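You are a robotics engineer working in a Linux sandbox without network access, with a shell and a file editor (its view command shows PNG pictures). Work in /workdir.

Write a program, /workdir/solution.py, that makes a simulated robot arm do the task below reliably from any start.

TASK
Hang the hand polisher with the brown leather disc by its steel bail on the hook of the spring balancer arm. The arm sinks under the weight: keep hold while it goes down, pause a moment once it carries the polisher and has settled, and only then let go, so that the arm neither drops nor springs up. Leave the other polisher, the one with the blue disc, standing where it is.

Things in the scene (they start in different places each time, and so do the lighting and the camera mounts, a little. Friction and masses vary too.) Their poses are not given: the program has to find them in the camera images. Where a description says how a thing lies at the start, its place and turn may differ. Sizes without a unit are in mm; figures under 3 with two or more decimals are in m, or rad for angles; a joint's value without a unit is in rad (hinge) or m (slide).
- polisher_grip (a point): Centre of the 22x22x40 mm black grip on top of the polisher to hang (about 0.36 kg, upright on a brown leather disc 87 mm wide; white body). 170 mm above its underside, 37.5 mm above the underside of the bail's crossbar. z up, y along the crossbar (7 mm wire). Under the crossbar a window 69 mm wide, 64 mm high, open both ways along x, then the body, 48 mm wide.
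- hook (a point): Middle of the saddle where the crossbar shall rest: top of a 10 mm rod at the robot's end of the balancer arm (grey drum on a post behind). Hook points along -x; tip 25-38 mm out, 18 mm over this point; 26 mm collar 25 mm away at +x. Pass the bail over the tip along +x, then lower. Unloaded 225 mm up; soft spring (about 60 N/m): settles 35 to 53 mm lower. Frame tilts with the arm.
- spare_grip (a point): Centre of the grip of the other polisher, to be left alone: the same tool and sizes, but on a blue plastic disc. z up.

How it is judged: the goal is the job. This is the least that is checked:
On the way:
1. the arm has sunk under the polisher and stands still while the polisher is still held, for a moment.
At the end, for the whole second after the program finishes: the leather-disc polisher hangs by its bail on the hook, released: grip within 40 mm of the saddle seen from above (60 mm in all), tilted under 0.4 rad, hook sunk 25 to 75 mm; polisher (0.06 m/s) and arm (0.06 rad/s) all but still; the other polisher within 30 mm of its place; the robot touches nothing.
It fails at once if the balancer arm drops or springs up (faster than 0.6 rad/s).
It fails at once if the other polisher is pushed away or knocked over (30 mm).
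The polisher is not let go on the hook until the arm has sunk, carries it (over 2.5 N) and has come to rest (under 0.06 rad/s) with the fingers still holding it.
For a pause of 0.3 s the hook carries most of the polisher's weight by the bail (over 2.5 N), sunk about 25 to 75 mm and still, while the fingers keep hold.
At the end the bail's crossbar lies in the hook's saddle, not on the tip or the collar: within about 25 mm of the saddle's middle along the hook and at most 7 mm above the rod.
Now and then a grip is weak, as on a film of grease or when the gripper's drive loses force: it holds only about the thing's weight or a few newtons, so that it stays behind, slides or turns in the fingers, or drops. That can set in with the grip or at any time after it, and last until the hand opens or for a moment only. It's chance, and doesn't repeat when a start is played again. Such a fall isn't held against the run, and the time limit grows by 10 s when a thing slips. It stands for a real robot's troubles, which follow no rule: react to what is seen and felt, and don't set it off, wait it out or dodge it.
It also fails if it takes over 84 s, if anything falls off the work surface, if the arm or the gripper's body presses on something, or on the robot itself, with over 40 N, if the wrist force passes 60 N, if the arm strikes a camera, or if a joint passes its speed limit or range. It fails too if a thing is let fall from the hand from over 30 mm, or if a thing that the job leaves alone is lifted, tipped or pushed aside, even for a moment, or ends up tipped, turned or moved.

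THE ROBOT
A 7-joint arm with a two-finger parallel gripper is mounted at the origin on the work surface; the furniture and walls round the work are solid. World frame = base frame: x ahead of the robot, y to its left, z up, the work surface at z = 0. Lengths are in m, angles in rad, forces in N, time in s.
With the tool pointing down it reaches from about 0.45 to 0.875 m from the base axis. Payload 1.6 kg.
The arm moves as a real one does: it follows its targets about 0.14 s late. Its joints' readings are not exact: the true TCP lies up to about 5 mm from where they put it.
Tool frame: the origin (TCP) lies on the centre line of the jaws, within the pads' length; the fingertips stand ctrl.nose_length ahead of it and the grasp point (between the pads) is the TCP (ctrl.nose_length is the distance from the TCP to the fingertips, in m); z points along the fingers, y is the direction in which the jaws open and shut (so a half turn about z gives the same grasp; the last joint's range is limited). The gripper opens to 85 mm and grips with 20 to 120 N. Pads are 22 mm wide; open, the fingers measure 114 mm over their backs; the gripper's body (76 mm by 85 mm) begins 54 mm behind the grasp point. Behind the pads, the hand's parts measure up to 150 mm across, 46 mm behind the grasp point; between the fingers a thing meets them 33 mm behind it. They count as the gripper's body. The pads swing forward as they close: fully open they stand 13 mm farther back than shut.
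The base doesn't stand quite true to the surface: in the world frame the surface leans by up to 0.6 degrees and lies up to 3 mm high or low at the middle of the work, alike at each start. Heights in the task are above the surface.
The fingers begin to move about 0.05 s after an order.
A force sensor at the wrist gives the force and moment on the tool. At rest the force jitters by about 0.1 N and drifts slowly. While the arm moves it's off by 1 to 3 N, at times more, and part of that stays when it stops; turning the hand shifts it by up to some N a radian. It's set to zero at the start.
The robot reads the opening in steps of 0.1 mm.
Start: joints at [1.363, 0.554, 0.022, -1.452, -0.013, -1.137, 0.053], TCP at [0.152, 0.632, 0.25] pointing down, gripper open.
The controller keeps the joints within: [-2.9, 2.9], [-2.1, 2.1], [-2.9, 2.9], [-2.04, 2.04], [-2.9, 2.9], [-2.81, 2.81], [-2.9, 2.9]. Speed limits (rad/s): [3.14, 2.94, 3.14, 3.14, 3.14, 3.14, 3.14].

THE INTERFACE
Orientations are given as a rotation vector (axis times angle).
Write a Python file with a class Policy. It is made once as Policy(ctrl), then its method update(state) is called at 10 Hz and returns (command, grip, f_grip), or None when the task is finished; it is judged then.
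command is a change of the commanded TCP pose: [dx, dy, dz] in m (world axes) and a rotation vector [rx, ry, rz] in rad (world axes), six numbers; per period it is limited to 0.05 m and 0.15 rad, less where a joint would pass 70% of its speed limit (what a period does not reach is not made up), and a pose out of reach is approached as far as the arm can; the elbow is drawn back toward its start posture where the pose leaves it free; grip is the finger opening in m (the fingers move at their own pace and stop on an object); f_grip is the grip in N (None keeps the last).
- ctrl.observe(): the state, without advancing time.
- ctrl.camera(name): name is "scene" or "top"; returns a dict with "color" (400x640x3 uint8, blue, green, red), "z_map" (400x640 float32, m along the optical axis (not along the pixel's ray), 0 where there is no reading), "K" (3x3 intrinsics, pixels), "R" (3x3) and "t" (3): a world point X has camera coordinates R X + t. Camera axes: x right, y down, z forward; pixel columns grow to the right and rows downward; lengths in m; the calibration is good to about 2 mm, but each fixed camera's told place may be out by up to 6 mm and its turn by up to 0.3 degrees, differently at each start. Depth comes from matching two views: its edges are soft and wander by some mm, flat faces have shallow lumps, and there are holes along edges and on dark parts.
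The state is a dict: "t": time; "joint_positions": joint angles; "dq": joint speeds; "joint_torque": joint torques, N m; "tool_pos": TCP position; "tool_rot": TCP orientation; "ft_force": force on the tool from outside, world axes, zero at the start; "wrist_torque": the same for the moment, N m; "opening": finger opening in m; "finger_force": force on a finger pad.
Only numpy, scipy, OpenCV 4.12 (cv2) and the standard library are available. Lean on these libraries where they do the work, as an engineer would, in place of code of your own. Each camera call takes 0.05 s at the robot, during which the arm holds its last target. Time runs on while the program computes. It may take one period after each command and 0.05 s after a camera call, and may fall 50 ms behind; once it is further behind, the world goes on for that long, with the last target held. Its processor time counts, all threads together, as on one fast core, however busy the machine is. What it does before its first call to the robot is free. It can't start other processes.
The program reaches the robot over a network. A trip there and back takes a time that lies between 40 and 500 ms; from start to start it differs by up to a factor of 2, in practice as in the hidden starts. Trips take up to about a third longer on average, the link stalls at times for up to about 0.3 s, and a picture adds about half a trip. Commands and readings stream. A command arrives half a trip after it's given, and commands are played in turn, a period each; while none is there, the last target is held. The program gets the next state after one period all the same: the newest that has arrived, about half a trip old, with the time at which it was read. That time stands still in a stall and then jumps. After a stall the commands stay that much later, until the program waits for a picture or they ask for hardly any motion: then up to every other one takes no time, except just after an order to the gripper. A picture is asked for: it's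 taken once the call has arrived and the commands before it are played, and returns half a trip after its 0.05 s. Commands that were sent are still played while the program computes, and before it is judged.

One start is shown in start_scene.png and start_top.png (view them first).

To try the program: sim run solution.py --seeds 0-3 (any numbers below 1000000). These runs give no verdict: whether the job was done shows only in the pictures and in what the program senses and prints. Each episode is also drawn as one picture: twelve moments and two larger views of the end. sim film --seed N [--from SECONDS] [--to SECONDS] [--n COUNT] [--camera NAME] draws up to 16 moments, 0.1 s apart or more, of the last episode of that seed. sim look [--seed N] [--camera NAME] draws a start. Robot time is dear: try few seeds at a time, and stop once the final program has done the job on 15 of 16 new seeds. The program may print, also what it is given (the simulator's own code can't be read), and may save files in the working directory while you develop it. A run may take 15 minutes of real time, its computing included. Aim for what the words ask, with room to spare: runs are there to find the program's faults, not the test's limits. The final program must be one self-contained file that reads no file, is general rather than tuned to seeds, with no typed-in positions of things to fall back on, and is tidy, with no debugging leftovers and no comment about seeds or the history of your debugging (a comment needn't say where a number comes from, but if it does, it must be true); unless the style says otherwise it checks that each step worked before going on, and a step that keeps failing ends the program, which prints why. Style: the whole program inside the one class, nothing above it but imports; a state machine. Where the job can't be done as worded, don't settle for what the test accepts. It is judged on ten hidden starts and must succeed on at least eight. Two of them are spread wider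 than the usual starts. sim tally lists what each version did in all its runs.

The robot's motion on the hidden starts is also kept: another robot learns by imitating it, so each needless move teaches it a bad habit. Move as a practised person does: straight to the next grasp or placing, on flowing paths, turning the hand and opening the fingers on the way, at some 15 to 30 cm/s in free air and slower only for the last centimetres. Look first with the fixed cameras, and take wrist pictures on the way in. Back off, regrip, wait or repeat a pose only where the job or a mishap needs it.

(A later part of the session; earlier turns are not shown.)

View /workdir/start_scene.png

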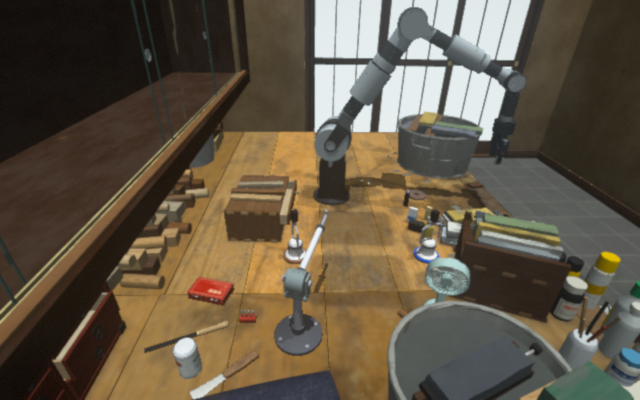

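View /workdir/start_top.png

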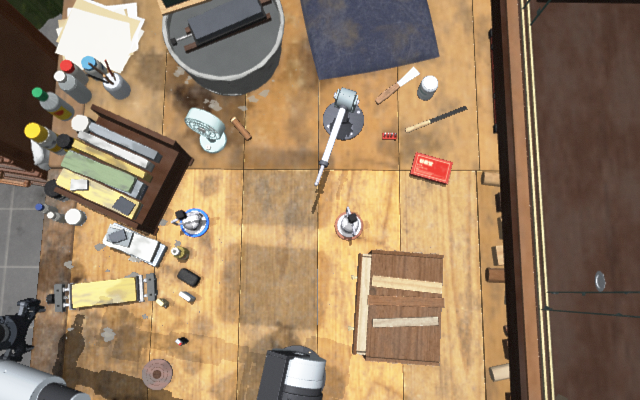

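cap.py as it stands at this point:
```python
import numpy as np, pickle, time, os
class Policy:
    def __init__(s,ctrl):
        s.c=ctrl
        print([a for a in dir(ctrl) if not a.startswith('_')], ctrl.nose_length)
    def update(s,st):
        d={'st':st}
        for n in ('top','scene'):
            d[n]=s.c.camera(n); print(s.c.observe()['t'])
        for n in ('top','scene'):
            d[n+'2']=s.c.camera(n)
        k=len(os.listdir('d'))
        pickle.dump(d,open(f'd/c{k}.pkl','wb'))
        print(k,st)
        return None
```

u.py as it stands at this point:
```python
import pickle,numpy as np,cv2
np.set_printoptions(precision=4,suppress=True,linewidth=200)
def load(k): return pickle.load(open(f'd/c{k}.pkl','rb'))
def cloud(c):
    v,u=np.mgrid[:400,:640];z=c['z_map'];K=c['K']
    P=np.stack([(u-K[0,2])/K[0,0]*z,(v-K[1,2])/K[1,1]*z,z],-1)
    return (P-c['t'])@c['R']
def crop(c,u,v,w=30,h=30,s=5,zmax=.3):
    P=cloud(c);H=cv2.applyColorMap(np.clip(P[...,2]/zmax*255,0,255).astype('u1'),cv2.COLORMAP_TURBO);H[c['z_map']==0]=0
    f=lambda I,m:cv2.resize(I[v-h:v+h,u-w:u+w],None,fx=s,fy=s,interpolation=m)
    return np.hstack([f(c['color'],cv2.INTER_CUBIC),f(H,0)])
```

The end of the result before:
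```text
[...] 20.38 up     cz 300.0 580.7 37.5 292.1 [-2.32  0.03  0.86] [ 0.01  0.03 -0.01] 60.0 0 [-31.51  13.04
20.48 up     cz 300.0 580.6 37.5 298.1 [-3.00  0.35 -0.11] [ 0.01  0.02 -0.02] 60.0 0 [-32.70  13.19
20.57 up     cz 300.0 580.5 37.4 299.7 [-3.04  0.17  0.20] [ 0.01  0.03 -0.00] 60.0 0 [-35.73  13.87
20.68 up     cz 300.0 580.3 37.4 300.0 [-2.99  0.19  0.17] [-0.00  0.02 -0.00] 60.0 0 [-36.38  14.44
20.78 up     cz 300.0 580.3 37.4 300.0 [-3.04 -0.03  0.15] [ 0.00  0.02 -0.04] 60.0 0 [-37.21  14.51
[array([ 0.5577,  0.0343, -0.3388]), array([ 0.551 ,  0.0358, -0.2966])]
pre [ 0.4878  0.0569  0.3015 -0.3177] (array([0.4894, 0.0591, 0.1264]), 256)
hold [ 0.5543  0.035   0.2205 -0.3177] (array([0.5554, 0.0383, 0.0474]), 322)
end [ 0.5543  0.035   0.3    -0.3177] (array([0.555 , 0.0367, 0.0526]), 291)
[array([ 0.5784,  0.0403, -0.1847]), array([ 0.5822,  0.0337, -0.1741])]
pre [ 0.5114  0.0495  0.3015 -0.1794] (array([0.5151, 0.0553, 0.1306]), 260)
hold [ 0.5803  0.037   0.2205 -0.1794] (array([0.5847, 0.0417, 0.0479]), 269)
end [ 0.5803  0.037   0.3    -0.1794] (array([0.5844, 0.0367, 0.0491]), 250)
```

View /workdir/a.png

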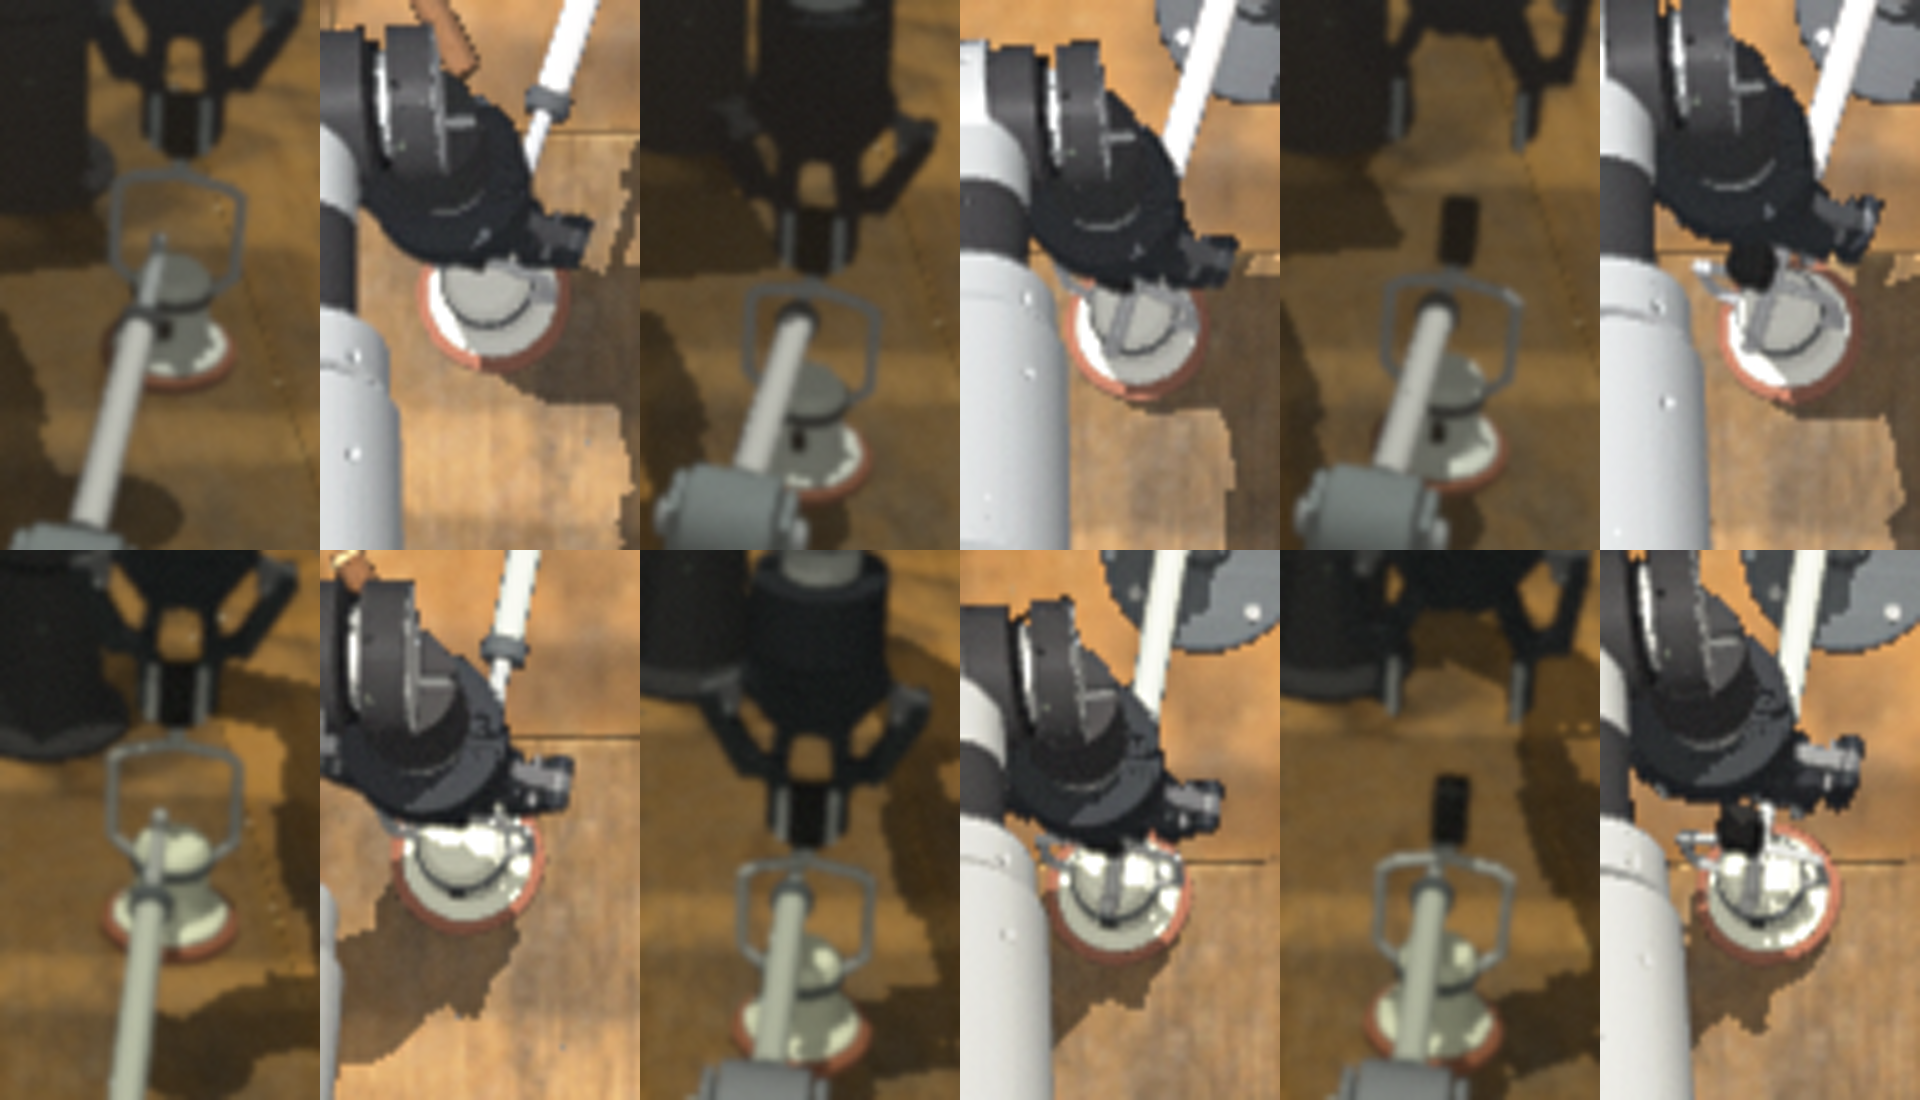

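```bash
cd /workdir; cat > k.py <<'E'
from u import *
import glob
X=[]
for f in glob.glob('l/*.pkl'):
    L,P=pickle.load(open(f,'rb'))
    for t,c,s in L: X.append([np.hypot(*s['tool_pos'][:2]),s['tool_pos'][2],s['joint_positions'][3]])
    print([(t,s['joint_positions']) for t,c,s in L if t in('close','look')][::20])
X=np.array(X);A=np.c_[X[:,0]**2+X[:,1]**2,X[:,1],np.ones(len(X))];p=np.linalg.lstsq(A,np.cos(X[:,2]),rcond=None)[0];print(p,np.std(A@p-np.cos(X[:,2])))
for z in(.17,.2,.25,.3,.32):print(z,np.sqrt((np.cos(2.04)-p[2]-p[1]*z)/p[0]-z*z))
E
python3 k.py
```

```text
[('close', array([ 0.878 ,  0.4865, -0.3337, -1.859 ,  0.2094, -0.831 ,  0.8576])), ('look', array([ 0.3979,  0.2906, -0.2794, -1.7514,  0.0883, -1.1121,  0.4082]))]
[('close', array([ 0.8246,  0.3643, -0.2237, -2.0264,  0.115 , -0.7616, -1.2657])), ('look', array([ 0.5024,  0.3879, -0.4687, -1.6605,  0.1885, -1.1398,  0.1636]))]
[ 2.0027  0.3582 -0.9441] 0.019440461085965293
0.17 0.43167125654933103
0.2 0.4121577900801276
0.25 0.3720627109934938
0.3 0.31935447061207967
0.32 0.29327448694893166
```

```bash
cd /workdir; cat > solution.py <<'E'
from collections import deque

import cv2
import numpy as np
from scipy import ndimage, optimize
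from scipy.spatial.transform import Rotation


class Policy:
    """Hangs the leather-disc polisher on the hook of the spring balancer.

    States: survey > reach > close > carry > aim > thread > lower > settle > release > verify.
    A mishap leads through let_go > search back to reach or survey.
    Poses are (x, y, z, yaw) of the downward hand; its jaws close along the bail's crossbar.
    """

    # Polisher: heights over its underside; body outline and half the bail as (radius, height).
    GRIP_Z, BAR_Z, WEIGHT = 0.170, 0.1325, 3.5
    OUTLINE = np.array([[0, 0.068], [0.014, 0.067], [0.023, 0.060], [0.022, 0.022],
                        [0.036, 0.012], [0.0435, 0.005], [0.0435, 0], [0, 0]])
    BAIL = np.array([[0.012, 0.135], [0.038, 0.130], [0.038, 0.072]])

    # Balancer: unloaded shape, spring rate, and the usual, least and greatest sink under load.
    SADDLE_Z, ARM_LENGTH, ARM_TILT, COLLAR = 0.225, 0.220, 0.11, 0.025
    SPRING, SINK, SINK_MIN, SINK_MAX = 60.0, 0.044, 0.034, 0.055
    THREAD_Z = 0.262    # crossbar height that puts the hook in the middle of the window
    STANDOFF = 0.075    # from the saddle to where the bail is lined up

    # Hand and motion.
    OPEN, GRIP_FORCE = 0.070, 60.0
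    PERIOD, CRUISE_Z, TURN_RATE = 0.1, 0.305, 1.3
    BLEND = np.array([1, 3, 4, 3, 1]) / 12    # smooths the route's corners, starts and stops
    PAUSE = 0.6
    MAX_MISHAPS, MAX_TRIES = 4, 5

    # Searched part of the bench: corner, cell size and cell counts in x and y.
    GRID_0, CELL, GRID_N = np.array([0.15, -0.55]), 0.0025, (360, 440)
    MIN_FIT = 120    # depth points on its body that show a polisher to be there

    def __init__(self, ctrl):
        self.ctrl = ctrl
        self.readings = deque(maxlen=40)
        self.route = deque()
        self.recent = None         # the last route points, blended into the command
        self.pose = None           # commanded pose
        self.jaws = self.OPEN
        self.heading = None        # of the hook's +x axis
        self.seen_saddle = None    # saddle as the scene camera places it
        self.shift = np.zeros(2)   # from the scene camera's places to the hand's
        self.pick = None           # grasp pose
        self.hold = None           # height of the TCP over the held polisher's underside
        self.unloaded = 0.0        # vertical force on the empty hand
        self.from_hook = False     # the polisher being grasped already hangs
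        self.last_foot = None
        self.mishaps = 0
        self.idle = 0.0            # time since the command stopped changing
        self.enter(self.survey)

    # ------------------------------------------------------------------ state machine

    def update(self, state):
        if not self.readings or state["t"] > self.now["t"]:
            self.readings.append(state)
        if self.pose is None:
            x_axis = Rotation.from_rotvec(state["tool_rot"]).apply([1, 0, 0])
            self.pose = np.r_[state["tool_pos"], np.arctan2(x_axis[1], x_axis[0])]
            self.recent = deque([self.pose] * len(self.BLEND), maxlen=len(self.BLEND))

        holding = self.state in (self.carry, self.aim, self.thread, self.lower, self.settle)
        if holding and self.now["opening"] < 0.016:
            self.mishap("the polisher slipped out of the fingers")
        else:
            self.state()
        if self.state is None:
            return None

        self.recent.append(self.route.popleft() if self.route else self.recent[-1])
        pose = self.BLEND @ np.array(self.recent)
        self.idle = self.idle + self.PERIOD if np.allclose(pose, self.pose, 0, 1e-7) else 0.0
        turn = (self.orientation(pose) * self.orientation(self.pose).inv()).as_rotvec()
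        command, self.pose = np.r_[pose[:3] - self.pose[:3], turn], pose
        return command, self.jaws, self.GRIP_FORCE

    def enter(self, state):
        self.state, self.tries = state, 0
        self.entered = self.now["t"] if self.readings else 0.0

    def stop(self, message):
        print(message)
        self.state = None

    def retry(self, why):
        """Stay in this state for another try, unless it keeps failing."""
        self.tries += 1
        if self.tries >= self.MAX_TRIES:
            self.stop(f"Giving up: {why}.")

    def mishap(self, why):
        """Break off the move and start over from wherever the polisher now is."""
        self.mishaps += 1
        if self.mishaps > self.MAX_MISHAPS:
            return self.stop(f"Giving up: {why}.")
        print(f"Recovering: {why}.")
        self.route.clear()
        self.jaws = self.OPEN
        self.enter(self.let_go)

    def survey(self):
        """Find the hook and the standing polisher with both cameras, and set off."""
        if not self.stopped():
            return
        top, scene = self.look("top"), self.look("scene")
        if self.heading is None and not self.find_hook(top, scene):
            return self.retry("the balancer's hook is not to be seen")
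        place = self.find_polisher(top)
        if place is None:
            return self.retry("no upright polisher with a leather disc is to be seen")
        views, feet = [top], [np.r_[place, 0]]
        foot, count = self.fit_body(scene, feet[0], 2)
        if count >= self.MIN_FIT:
            views.append(scene)
            feet.append(foot)
            self.shift = (place - foot[:2]) / 2
            place = place - self.shift
        self.go_to_standing(place, self.bail_yaw(views, feet))

    def reach(self):
        """Come down round the grip."""
        if self.now["tool_pos"][2] < self.pick[2] + 0.05 and self.push()[2] > 10:
            self.mishap("the hand met something on the way down")
        elif self.stopped():
            self.jaws = 0.0
            self.enter(self.close)

    def close(self):
        """Wait for a firm hold on the grip's flat sides; note the empty hand's force meanwhile."""
        opening = self.now["opening"]
        if 0.017 < opening < 0.026 and self.now["finger_force"] > 0.5 * self.GRIP_FORCE:
            free = [r["ft_force"][2] for r in self.readings if r["opening"] > 0.036]
            self.unloaded = np.mean(free[-4:])
            if self.from_hook:
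                self.resume_on_hook()
            else:
                self.go_to_hook()
        elif opening < 0.016:
            self.mishap("the fingers closed on nothing")
        elif self.elapsed() > 2.2:
            self.mishap("the fingers got no firm hold")

    def carry(self):
        """Bring the polisher to the height of the hook."""
        if self.stopped(0.1):
            self.enter(self.aim)

    def aim(self):
        """See where the held polisher is relative to the hook, and pass the bail over the tip."""
        foot = self.see_held()
        if foot is None:
            return self.retry("the polisher is not to be seen in the hand")
        along, across = self.axes()
        shift = self.pose[:2] - foot[:2]
        # Along the hook, a larger difference is the polisher hanging askew in the fingers.
        self.shift = self.shift + ((shift - self.shift) @ across) * across \
            + np.clip((shift - self.shift) @ along, -0.012, 0.012) * along
        z, ahead = self.tcp_z(self.THREAD_Z), self.from_saddle(self.pose)[0]
        rise = abs(z - self.pose[2]) > 0.006
        self.move((self.at_hook(ahead if rise else ahead * 0.7, 0, z), 0.12),
                  (self.at_hook(0, 0, z), 0.12),
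                  (self.at_hook(0, 0, self.tcp_z(self.SADDLE_Z + 0.01)), 0.10))
        self.enter(self.thread)

    def thread(self):
        """Go straight on into the descent, unless the bail strikes the hook."""
        if np.linalg.norm(self.push()[:2]) > 8:
            self.mishaps += 1
            if self.mishaps > self.MAX_MISHAPS:
                return self.stop("Giving up: the bail keeps striking the hook.")
            self.back_out("the bail struck the hook")
        elif not self.route:
            self.move((self.at_hook(0, 0, self.tcp_z(self.SADDLE_Z - self.SINK)), 0.045))
            self.enter(self.lower)

    def lower(self):
        """Ride the arm down, stopping early if it pushes back with more than the weight."""
        if self.surplus(list(self.readings)[-3:]) > 2.0:
            self.route.clear()
        if self.stopped():
            self.enter(self.settle)

    def settle(self):
        """Pause with the fingers shut; let go only once the hook alone carries the weight."""
        rest = self.at_rest()
        if len(rest) < 5 or rest[-1]["t"] - rest[0]["t"] < self.PAUSE:
            if self.idle > 5:
                self.stop("Giving up: the hand does not come to rest on the hook.")
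            return
        surplus = self.surplus(rest)
        if surplus < -0.75 * self.WEIGHT:
            self.mishaps += 1
            if self.mishaps > self.MAX_MISHAPS:
                return self.stop("Giving up: the hook does not take the weight.")
            return self.back_out("the hook does not take the weight")
        if abs(surplus) > 0.8 and self.tries == 0:
            self.see_held()
        limits = [self.tcp_z(self.SADDLE_Z - sink) for sink in (self.SINK_MAX, self.SINK_MIN)]
        z = np.clip(self.pose[2] + surplus / self.SPRING, *limits)
        if abs(z - self.pose[2]) > 0.006:
            self.move((np.r_[self.pose[:2], z, self.pose[3]], 0.04))
            self.retry("the arm finds no balance")
        elif abs(surplus) > 1.2:
            self.retry("the hook's load does not match the polisher's weight")
        else:
            self.jaws = self.OPEN
            self.enter(self.release)

    def release(self):
        """Withdraw upward once the fingers are off the grip."""
        if self.now["opening"] > 0.032:
            self.move((self.pose + [0, 0, 0.07, 0], 0.16))
            self.last_foot = None
            self.enter(self.verify)
        elif self.elapsed() > 3:
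            self.stop("Giving up: the fingers do not open.")

    def verify(self):
        """Finish when successive pictures show the polisher hanging still in the saddle."""
        if not self.stopped():
            return
        foot = self.see_hanging(self.look("scene"))
        if foot is None or abs(self.from_saddle(foot)[0]) > 0.022:
            self.tries += 1
            if self.tries >= 2:
                self.mishap("the polisher does not hang in the saddle")
        elif self.last_foot is not None and np.linalg.norm(foot - self.last_foot) < 0.003:
            self.stop("Done: the polisher hangs on the hook.")
        elif self.elapsed() > 12:
            self.stop("Giving up: the polisher hangs but keeps swinging.")
        self.last_foot = foot

    def let_go(self):
        """With the fingers open, lift them clear of the grip."""
        if self.now["opening"] > 0.04 or self.elapsed() > 2:
            here = self.recent[-1]
            clear = self.CRUISE_Z if self.near_arm(here) else 0.235
            self.move((np.r_[here[:2], max(here[2], clear), here[3]], 0.15))
            self.enter(self.search)

    def search(self):
        """Regrasp a polisher that hangs or has stayed behind; otherwise uncover the bench."""
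        if not self.stopped(0.1):
            return
        scene = self.look("scene")
        foot = self.see_hanging(scene)
        if foot is not None:
            ahead, aside = self.from_saddle(foot)
            # A hanging polisher tilts about the rod, so its grip leans the other way from its foot.
            self.pick = self.at_hook(ahead, -0.3 * aside, foot[2] + self.GRIP_Z + 0.002)
            self.hold, self.from_hook = self.GRIP_Z + 0.002, True
            self.move((np.r_[self.pick[:2], self.pick[2] + 0.055, self.heading], 0.15), (self.pick, 0.08))
            return self.enter(self.reach)
        foot, count = self.fit_body(scene, np.r_[self.pick[:2] - self.shift, 0], 2)
        place = foot[:2] + self.shift
        if count >= self.MIN_FIT and np.linalg.norm(place - self.pick[:2]) < 0.015:
            return self.go_to_standing(place, self.bail_yaw([scene], [foot]))
        self.move((np.r_[self.pose[:2], self.CRUISE_Z, self.pose[3]], 0.2),
                  (self.swung(np.r_[self.pose[:2], self.CRUISE_Z, self.pose[3]], 0.5), 0.28))
        self.enter(self.survey)

    # ------------------------------------------------------------------ routes

    def go_to_standing(self, place, yaw):
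        """Arc over to a standing polisher, turning the hand the way that turns it least in all."""
        bearing = np.arctan2(place[1], place[0])
        yaw = min((y for y in yaw + np.pi * np.arange(-2, 2) if abs(y - bearing) < 2.4),
                  key=lambda y: abs(y - self.pose[3]) + 1.1 * abs(y - self.heading))
        # Beside the balancer the hand takes the grip's top only, to keep its body above the arm.
        cramped = self.near_arm(place)
        self.hold, self.from_hook = self.GRIP_Z + (0.022 if cramped else 0.002), False
        self.pick = np.r_[place, self.hold, yaw]
        legs, distance = [], np.linalg.norm(place - self.pose[:2])
        if distance > 0.2:
            for share in (0.09 / distance, 1 - 0.09 / distance):
                via = self.between(self.pose, self.pick, share)
                legs.append((np.r_[via[:2], self.CRUISE_Z, via[3]], 0.29))
        above = min(0.29 if cramped else 0.25, self.CRUISE_Z if legs else self.pose[2])
        self.move(*legs, (np.r_[place, above, yaw], 0.25),
                  (self.pick + [0, 0, 0.025, 0], 0.18), (self.pick, 0.09))
        self.enter(self.reach)

    def go_to_hook(self):
        """Lift the polisher and bring it round in front of the hook's tip."""
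        ahead, aside = self.from_saddle(self.pose)
        z = self.tcp_z(self.THREAD_Z)
        if self.near_arm(self.pose):
            low = self.pose + [0, 0, 0.008, 0]
            out = self.at_hook(min(ahead, -self.STANDOFF), aside, low[2])
            legs = [(low, 0.08), (np.r_[out[:3], low[3]], 0.12)]
        else:
            lifted = self.pose + [0, 0, 0.05, 0]
            share = min(0.08 / abs(aside), 0.5) if aside else 0.5
            via = self.at_hook(min(-self.STANDOFF + share * (ahead + self.STANDOFF), -self.STANDOFF),
                               share * aside, z - 0.015)
            legs = [(lifted, 0.16), (via, 0.25)]
        self.move(*legs, (self.at_hook(-self.STANDOFF, 0, z), 0.18))
        self.enter(self.carry)

    def resume_on_hook(self):
        """After a regrasp on the hook: pause there if it lies well, else lift it and seat it anew."""
        if abs(self.from_saddle(self.pose)[0]) < 0.012:
            self.idle = 0.0
            return self.enter(self.settle)
        self.move((np.r_[self.pose[:2], self.tcp_z(self.SADDLE_Z + 0.012), self.heading], 0.045))
        self.enter(self.carry)

    def back_out(self, why):
        """Take the held polisher back in front of the tip to aim again."""
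        print(f"Recovering: {why}.")
        self.route.clear()
        z = self.tcp_z(self.THREAD_Z)
        self.move((np.r_[self.recent[-1][:2], z, self.heading], 0.045), (self.at_hook(-self.STANDOFF, 0, z), 0.12))
        self.enter(self.carry)

    def move(self, *legs):
        """Queue one flowing route through (pose, speed) legs."""
        poses, times = [self.route[-1] if self.route else self.recent[-1]], [0.0]
        for goal, speed in legs:
            start = poses[-1]
            for share in np.linspace(0, 1, 13)[1:]:
                pose = self.between(start, goal, share)
                step = pose - poses[-1]
                times.append(times[-1] + max(np.linalg.norm(step[:3]) / speed, abs(step[3]) / self.TURN_RATE, 1e-6))
                poses.append(pose)
        ticks = np.linspace(0, times[-1], int(np.ceil(times[-1] / self.PERIOD)) + 1)[1:]
        self.route.extend(np.column_stack([np.interp(ticks, times, c) for c in np.transpose(poses)]))

    @staticmethod
    def between(start, goal, share):
        """A pose part of the way along, on an arc about the base so as to stay within reach."""
        a, b = (np.r_[np.hypot(p[0], p[1]), np.arctan2(p[1], p[0]), p[2:]] for p in (start, goal))
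        radius, bearing, z, yaw = a + share * (b - a)
        return np.array([radius * np.cos(bearing), radius * np.sin(bearing), z, yaw])

    @staticmethod
    def swung(pose, angle):
        return np.r_[Rotation.from_euler("z", angle).apply(pose[:3]), pose[3]]

    @staticmethod
    def orientation(pose):
        """Hand orientation but for the constant flip; it leans a little where the elbow would reach its stop."""
        radius = np.hypot(pose[0], pose[1])
        lean = np.clip((0.448 - 0.65 * (pose[2] - 0.172) - radius) / 0.28, 0, 0.3)
        tangent = np.array([-pose[1], pose[0], 0]) / radius
        return Rotation.from_rotvec(lean * tangent) * Rotation.from_euler("z", pose[3])

    def axes(self):
        c, s = np.cos(self.heading), np.sin(self.heading)
        return np.array([[c, s], [-s, c]])

    def at_hook(self, ahead, aside, z):
        return np.r_[self.seen_saddle + self.shift + np.array([ahead, aside]) @ self.axes(), z, self.heading]

    def from_saddle(self, point):
        return self.axes() @ (point[:2] - self.seen_saddle - self.shift)

    def near_arm(self, point):
        ahead, aside = self.from_saddle(point)
        return ahead > -0.12 and abs(aside) < 0.10

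    def tcp_z(self, crossbar_z):
        return crossbar_z - self.BAR_Z + self.hold

    # ------------------------------------------------------------------ feeling

    @property
    def now(self):
        return self.readings[-1]

    def elapsed(self):
        return self.now["t"] - self.entered

    def stopped(self, lasting=0.0):
        """Whether the whole route has been sent, and that for so long."""
        flushed = not self.route and all(p is self.recent[-1] for p in self.recent)
        return flushed and self.idle >= lasting

    def at_rest(self):
        """The latest unbroken run of this state's readings with the hand at its commanded place."""
        rest = []
        if self.stopped():
            for reading in reversed(self.readings):
                if reading["t"] <= self.entered or np.linalg.norm(reading["tool_pos"] - self.pose[:3]) > 0.002:
                    break
                rest.insert(0, reading)
        return rest[-10:]

    def surplus(self, readings):
        """By how much the hook's upward force exceeds the polisher's weight."""
        return np.mean([r["ft_force"][2] for r in readings]) - self.unloaded

    def push(self):
        """Sudden change of the wrist force, free of the sensor's slow drift."""
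        forces = np.array([r["ft_force"] for r in self.readings])
        return forces[-1] - np.median(forces[-8:], axis=0)

    # ------------------------------------------------------------------ seeing

    def look(self, name):
        """Take a picture; its points and its projection use heights over the bench as it sees it."""
        shot = self.ctrl.camera(name)
        depth, K = shot["z_map"], shot["K"]
        v, u = np.indices(depth.shape, dtype=np.float32)
        rays = np.dstack([(u - K[0, 2]) / K[0, 0], (v - K[1, 2]) / K[1, 1], np.ones_like(u)])
        cloud = (rays * depth[..., None] - shot["t"]) @ shot["R"]
        p = cloud[::3, ::3][depth[::3, ::3] > 0]
        p = p[(abs(p[:, 0] - 0.6) < 0.3) & (abs(p[:, 1]) < 0.35) & (abs(p[:, 2]) < 0.03)]
        A = np.c_[p[:, :2], np.ones(len(p))]
        keep = abs(p[:, 2] - np.median(p[:, 2])) < 0.01
        for _ in range(3):
            plane = np.linalg.lstsq(A[keep], p[keep, 2], rcond=None)[0]
            keep = abs(A @ plane - p[:, 2]) < 0.004
        cloud[..., 2] -= cloud[..., :2] @ plane[:2] + plane[2]
        onto_bench = np.eye(4)
        onto_bench[2, [0, 1, 3]] = plane
        return dict(cloud=cloud, seen=depth > 0, height=np.where(depth > 0, cloud[..., 2], -1),
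                    colour=shot["color"].astype(np.float32), P=K @ np.c_[shot["R"], shot["t"]] @ onto_bench)

    def see_held(self):
        """The held polisher's foot in the scene camera; takes note if it has slid in the fingers."""
        expected = np.r_[self.pose[:2] - self.shift, self.pose[2] - self.hold]
        foot = self.best_fit(self.look("scene"), expected + np.outer([0, -0.02], [0, 0, 1]))
        if foot is not None and abs(foot[2] - expected[2]) > 0.007:
            self.hold = self.pose[2] - foot[2]
        return foot

    def see_hanging(self, scene):
        """The foot of a polisher that hangs on the sunk hook, or None."""
        z = self.SADDLE_Z - self.SINK - self.BAR_Z
        foot = self.best_fit(scene, [np.r_[self.seen_saddle + d * self.axes()[0], z] for d in (0, -0.025)])
        if foot is None or abs(foot[2] - z) > 0.028:
            return None
        return foot + np.r_[self.shift, 0]

    def best_fit(self, view, guesses):
        foot, count = max((self.fit_body(view, guess, 3) for guess in guesses), key=lambda fit: fit[1])
        return foot if count >= self.MIN_FIT else None

    def fit_body(self, view, foot, free):
        """Shift a polisher's foot along the first `free` axes onto the depth points; count those that fit."""
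        p = view["cloud"][view["height"] > 0.01]
        p = p[np.linalg.norm(p - foot - [0, 0, 0.03], axis=1) < 0.07] - foot
        if len(p) < self.MIN_FIT:
            return foot, 0
        d = np.zeros(free)
        for scale in (0.008, 0.003):
            d = optimize.least_squares(lambda d: self.off_body(p - np.r_[d, 0][:3]), d, loss="arctan",
                                       f_scale=scale, x_scale=0.005, max_nfev=12, xtol=1e-3).x
        d = np.r_[d, 0][:3]
        return foot + d, int((self.off_body(p - d) < 0.004).sum())

    def off_body(self, points):
        """Distance of points from the body and disc of an upright polisher at the origin."""
        p = np.c_[np.hypot(points[:, 0], points[:, 1]), points[:, 2]][:, None] - self.OUTLINE[:-1]
        edge = np.diff(self.OUTLINE, axis=0)
        along = np.clip((p * edge).sum(2) / (edge * edge).sum(1), 0, 1)
        return np.linalg.norm(p - along[..., None] * edge, axis=2).min(1)

    def find_polisher(self, top):
        """Place of the standing polisher with the brown disc: black grip over white body, free all round."""
        blue, _, red = top["colour"].transpose(2, 0, 1)
        value = top["colour"].max(2)
        dark = np.clip(2 - value / (0.33 * np.median(value[abs(top["height"]) < 0.005])), 0, 1)
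        white = np.clip((top["colour"].min(2) / (value + 1) - 0.65) / 0.2, 0, 1) * (1 - dark)
        score = (self.ring_mean(top, dark * self.band(top, 0.14, 0.205, 0.8), 0.178, 0, 0.011)
                 * self.ring_mean(top, white * self.band(top, 0.04, 0.16, 0.8), 0.06, 0, 0.024)
                 * self.ring_mean(top, white, 0.016, 0.026, 0.035)
                 * self.ring_mean(top, self.band(top, -0.02, 0.02, 0.5), 0, 0.05, 0.065))
        turn = np.linspace(0, 2 * np.pi, 48, endpoint=False)
        rim = np.c_[0.041 * np.cos(turn), 0.041 * np.sin(turn), np.full(48, 0.008)]
        patch = np.c_[np.mgrid[-16:17, -16:17].reshape(2, -1).T * 0.001, np.full(33 * 33, 0.175)]
        for strength, place in self.peaks(score, 3, 0.07):
            points = patch + np.r_[place, 0]
            place = np.average(points[:, :2], 0, self.sample(top, dark, points) + 1e-9)
            blueness = self.sample(top, (blue - red) / (blue + red + 1), rim + np.r_[place, 0]).mean()
            if strength > 0.25 and blueness < -0.05:
                return place
        return None

    def bail_yaw(self, views, feet):
        """The polisher's yaw, up to half a turn: where the depth pictures best bear out its bail."""
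        half = np.vstack([np.linspace(a, b, 14) for a, b in zip(self.BAIL, self.BAIL[1:])])
        y, z = np.vstack([half, half * [-1, 1]]).T
        yaws = np.radians(np.arange(180))[:, None]
        wire = np.dstack(np.broadcast_arrays(-np.sin(yaws) * y, np.cos(yaws) * y, z))
        score = np.zeros(len(yaws))
        for view, foot in zip(views, feet):
            miss = np.dstack([self.sample(view, view["cloud"][..., i], wire + foot, 0) for i in range(3)]) - wire - foot
            seen = self.sample(view, view["seen"], wire + foot, 0)
            # A thin wire often leaves a hole in the depth, so a hole speaks partly for it.
            score += np.where(seen, np.exp(-0.5 * (miss ** 2).sum(2) / 0.025 ** 2), 0.6).mean(1)
        return yaws[ndimage.gaussian_filter1d(score, 5, mode="wrap").argmax(), 0]

    def find_hook(self, top, scene):
        """Find the balancer, a drum with a free-standing tube, and note its saddle and heading."""
        band = self.band(top, 0.18, 0.245, 0.5)
        drum = self.ring_mean(top, band, 0.215, 0, 0.024) - self.ring_mean(top, band, 0.215, 0.05, 0.07)
        headings = np.radians(np.arange(-85, 86))
        side = 0.025 * np.c_[-np.sin(headings), np.cos(headings), np.zeros_like(headings)][:, None]
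        found = []
        for strength, pivot in self.peaks(drum, 6, 0.05):
            tube = self.arm_points(pivot, headings[:, None], np.linspace(0.05, 0.19, 40))
            flanks = np.maximum(self.sample(top, band, tube + side), self.sample(top, band, tube - side))
            score = strength * ndimage.gaussian_filter1d((self.sample(top, band, tube) - flanks).mean(1), 1.5)
            found.append((score.max(), pivot, headings[score.argmax()]))
        score, pivot, heading = max(found, key=lambda f: f[0])
        if score < 0.35:
            return False
        above, behind = (self.fit_hook(view, pivot, heading) for view in (top, scene))
        if above is None or behind is None or np.linalg.norm(above[0] - behind[0]) > 0.03:
            return False
        self.heading, self.seen_saddle = above[1], behind[0]
        return True

    def fit_hook(self, view, pivot, heading):
        """Saddle and heading in one picture: a line through the tube, then the dark collar on it."""
        p = view["cloud"][(view["height"] > 0.195) & (view["height"] < 0.245)][:, :2]
        for width in (0.03, 0.015, 0.012):
            out = -np.array([np.cos(heading), np.sin(heading)])
            across = np.array([-out[1], out[0]])
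            s, b = (p - pivot) @ out, (p - pivot) @ across
            tube = (s > 0.065) & (s < 0.215) & (abs(b) < width)
            if tube.sum() < 40:
                return None
            slope, offset = np.polyfit(s[tube], b[tube], 1)
            pivot, heading = pivot + offset * across, heading + np.arctan(slope)
        s = np.arange(0.15, 0.24, 0.001)
        ridge = self.arm_points(pivot, heading, s) + [0, 0, 0.011]
        light = ndimage.gaussian_filter1d(self.sample(view, view["colour"].min(2), ridge), 2)
        dip = np.minimum(light[:-24], light[24:]) - light[12:-12]
        return self.arm_points(pivot, heading, s[12 + dip.argmax()] + self.COLLAR)[:2], heading

    def arm_points(self, pivot, heading, s):
        """Points on the unloaded arm's axis, s out from the pivot."""
        z = self.SADDLE_Z - 0.005 + self.ARM_TILT * (s - self.ARM_LENGTH)
        return np.stack(np.broadcast_arrays(pivot[0] - np.cos(heading) * s, pivot[1] - np.sin(heading) * s, z), -1)

    @staticmethod
    def sample(view, image, points, order=1):
        """Image values where the points appear."""
        q = points @ view["P"][:, :3].T + view["P"][:, 3]
        return ndimage.map_coordinates(image, [q[..., 1] / q[..., 2], q[..., 0] / q[..., 2]], order=order)

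    @staticmethod
    def band(view, low, high, hole):
        """1 where the picture shows something between these heights, `hole` where it has no depth."""
        return np.where(view["seen"], (view["height"] > low) & (view["height"] < high), hole).astype(np.float32)

    def ring_mean(self, view, image, height, inner, outer):
        """For each cell of the search grid, the image's mean over a level ring at this height round it."""
        cells = np.array([[0, self.CELL, self.GRID_0[0]], [self.CELL, 0, self.GRID_0[1]], [0, 0, height], [0, 0, 1]])
        plan = cv2.warpPerspective(image, view["P"] @ cells, self.GRID_N[::-1],
                                   flags=cv2.INTER_LINEAR | cv2.WARP_INVERSE_MAP)
        n = int(outer / self.CELL) + 1
        radius = np.hypot(*np.mgrid[-n:n + 1, -n:n + 1]) * self.CELL
        ring = ((radius >= inner) & (radius <= outer)).astype(np.float32)
        return cv2.filter2D(plan, -1, ring / ring.sum())

    def peaks(self, score, count, apart):
        """The highest well-separated peaks on the search grid, as (value, place)."""
        score, found = score.copy(), []
        for _ in range(count):
            _, value, _, cell = cv2.minMaxLoc(score)
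            found.append((value, self.GRID_0 + self.CELL * np.array(cell[::-1])))
            cv2.circle(score, cell, int(apart / self.CELL), -1.0, -1)
        return found
E
cat > mk.py <<'E'
import sys
# builds a logging copy of solution.py; optional fault-injection code in argv[1]
s=open('solution.py').read().replace('class Policy:','class Base:')
s+='''

import pickle
np.set_printoptions(precision=4,suppress=True)
class Spy:
    def __init__(s,c,o): s.c=c;s.o=o
    def camera(s,n):
        r=s.c.camera(n);s.o.pics.append((s.o.state.__name__ if s.o.state else 'x',n,r,s.o.pose.copy()));return r
class Policy(Base):
    def __init__(self,ctrl):
        self.log=[];self.pics=[];self.ev={};super().__init__(Spy(ctrl,self))
    def fit_body(self,v,f,n):
        r=super().fit_body(v,f,n)
        if self.state.__name__ in('search','settle'): print('   fit',f,r)
        return r
    def see_held(self):
        f=super().see_held();print('  held',f,'pose',self.pose,'shift',self.shift,'hold %.4f'%self.hold);return f
    def see_hanging(self,s):
        f=super().see_hanging(s);print('  hang t%.1f'%self.now['t'],None if f is None else (self.from_saddle(f),'sink %.4f'%(.0925-f[2])));return f
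    def surplus(self,r):
        v=super().surplus(r)
        if self.state==self.settle: print('  surplus %.2f zero %.2f sink %.4f'%(v,self.unloaded,self.tcp_z(.225)-self.pose[2]))
        return v
    def fault(self,r): return r
    def update(self,st):
        r=super().update(st)
        n=self.state.__name__ if self.state else 'end'
        self.log.append((n,self.pose.copy(),st))
        if r is None:
            print('  ',' '.join('%s@%.1f'%(b[0],b[2]['t']) for a,b in zip(self.log,self.log[1:]) if a[0]!=b[0]))
            k='l/r%d.pkl'%(self.pics[0][2]['t'][0]*1e6%1e5);print('  pick',self.pick,'hook',self.seen_saddle,self.heading,k)
            pickle.dump((self.log,self.pics),open(k,'wb'));return None
        return self.fault(r)
'''
if len(sys.argv)>1: s+=open(sys.argv[1]).read()
open('dev.py','w').write(s)
E
cat > off.py <<'E'
from u import *
from solution import Policy
import time
class C:
    def camera(s,n): return s.d[n]
for k in range(6):
    c=C();c.d=load(k);p=Policy(c);t=time.process_time();p.update(c.d['st']);print(p.state.__name__,p.pick,p.seen_saddle+p.shift,p.heading,p.shift,len(p.route),time.process_time()-t)
E
python3 off.py && python3 mk.py && sim run dev.py --seeds 2-5
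```

```text
reach [0.4092 0.2452 0.172  1.6406] [ 0.5363 -0.0288] -0.2577568445404756 [-0.0018 -0.0015] 23 0.1720111339999999
reach [ 0.4786  0.2358  0.172  -0.3665] [0.5737 0.0504] -0.2306468365610317 [ 0.0017 -0.0013] 25 0.15205294700000005
reach [0.3716 0.2438 0.172  1.7977] [0.5825 0.0373] -0.19095772309662803 [-0.0046  0.0046] 23 0.15212071900000002
reach [ 0.4221  0.2722  0.172  -0.4189] [0.5566 0.0339] -0.3455425238556625 [ 0.0009 -0.0006] 23 0.14879785700000014
reach [ 0.45    0.1811  0.172  -0.3142] [0.6096 0.025 ] -0.47397339987250436 [-0.0016  0.0027] 26 0.15311355599999987
reach [ 0.5216 -0.2114  0.172  -0.1396] [ 0.5873 -0.0046] -0.3474214477498503 [-0.0046  0.0024] 43 0.1525442990000001
seed 2: ran (13.98 s, 0.08 s of it while the program computed)
  peaks (forces smoothed over 0.04 s; joint_speed as a share of its limit): {'wrist_N': 4.29, 'joint_speed': 0.16}
  printed:
      held [0.5029 0.071  0.1295] pose [ 0.5007  0.0676  0.3015 -0.2306] shift [ 0.0017 -0.0013] hold 0.1720
      surplus 0.06 zero -0.04 sink 0.0440
      hang t11.6 (array([-0.0008,  0.0004]), 'sink 0.0457')
      hang t12.2 (array([-0.0019,  0.0001]), 'sink 0.0452')
    Done: the polisher hangs on the hook.
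       close@3.7 carry@4.4 aim@6.2 thread@6.3 lower@7.6 settle@9.3 release@10.2 verify@10.7 end@12.2
      pick [ 0.4786  0.2358  0.172  -0.3665] hook [0.572  0.0517] -0.2306468365610317 l/r39210.pkl
seed 3: ran (14.48 s, 0.08 s of it while the program computed)
  peaks (forces smoothed over 0.04 s; joint_speed as a share of its limit): {'wrist_N': 5.49, 'joint_speed': 0.3}
  printed:
      held [ 0.4735 -0.0071  0.1274] pose [ 0.4638 -0.0096  0.3015 -0.2578] shift [-0.0018 -0.0015] hold 0.1720
      surplus -0.14 zero -0.32 sink 0.0440
      hang t12.2 (array([ 0.0003, -0.002 ]), 'sink 0.0505')
      hang t12.7 (array([ 0.0002, -0.0016]), 'sink 0.0491')
    Done: the polisher hangs on the hook.
       close@3.5 carry@4.2 aim@7.0 thread@7.1 lower@8.4 settle@10.1 release@10.9 verify@11.3 end@12.7
      pick [0.4092 0.2452 0.172  1.6406] hook [ 0.5381 -0.0273] -0.2577568445404756 l/r29212.pkl
seed 4: ran (14.12 s, 0.08 s of it while the program computed)
  peaks (forces smoothed over 0.04 s; joint_speed as a share of its limit): {'wrist_N': 10.88, 'joint_speed': 0.13}
  printed:
      held [0.5449 0.0578 0.1278] pose [ 0.5429  0.0593  0.3015 -0.474 ] shift [-0.0016  0.0027] hold 0.1720
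      surplus 0.03 zero -0.13 sink 0.0440
      hang t11.4 (array([ 0.0001, -0.0002]), 'sink 0.0490')
      hang t11.9 (array([-0.001, -0.004]), 'sink 0.0486')
      hang t12.4 (array([-0.0004, -0.0052]), 'sink 0.0490')
    Done: the polisher hangs on the hook.
       close@3.7 carry@4.5 aim@6.2 thread@6.3 lower@7.5 settle@9.2 release@10.1 verify@10.5 end@12.4
      pick [ 0.45    0.1811  0.172  -0.3142] hook [0.6112 0.0224] -0.47397339987250436 l/r28934.pkl
seed 5: ran (20.99 s, 0.09 s of it while the program computed)
  peaks (forces smoothed over 0.04 s; joint_speed as a share of its limit): {'wrist_N': 4.12, 'joint_speed': 0.22}
  printed:
      held [0.5189 0.0211 0.1321] pose [ 0.5168  0.0209  0.3015 -0.3474] shift [-0.0046  0.0024] hold 0.1720
      surplus 0.42 zero -0.21 sink 0.0440
      surplus -0.43 zero -0.21 sink 0.0370
      surplus 0.44 zero -0.21 sink 0.0441
      surplus -0.09 zero -0.21 sink 0.0368
      hang t18.5 (array([0.0014, 0.0003]), 'sink 0.0419')
      hang t19.1 (array([ 0.0006, -0.0003]), 'sink 0.0416')
    Done: the polisher hangs on the hook.
       close@5.6 carry@6.3 aim@8.3 thread@8.4 lower@9.9 settle@11.6 release@17.1 verify@17.6 end@19.1
      pick [ 0.5216 -0.2114  0.172  -0.1396] hook [ 0.5919 -0.007 ] -0.3474214477498503 l/r29234.pkl
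seed 2 drawn, picture: /workdir/pics/film_12_2.png
seed 3 drawn, picture: /workdir/pics/film_12_3.png
seed 4 drawn, picture: /workdir/pics/film_12_4.png
seed 5 drawn, picture: /workdir/pics/film_12_5.png
4 run
```

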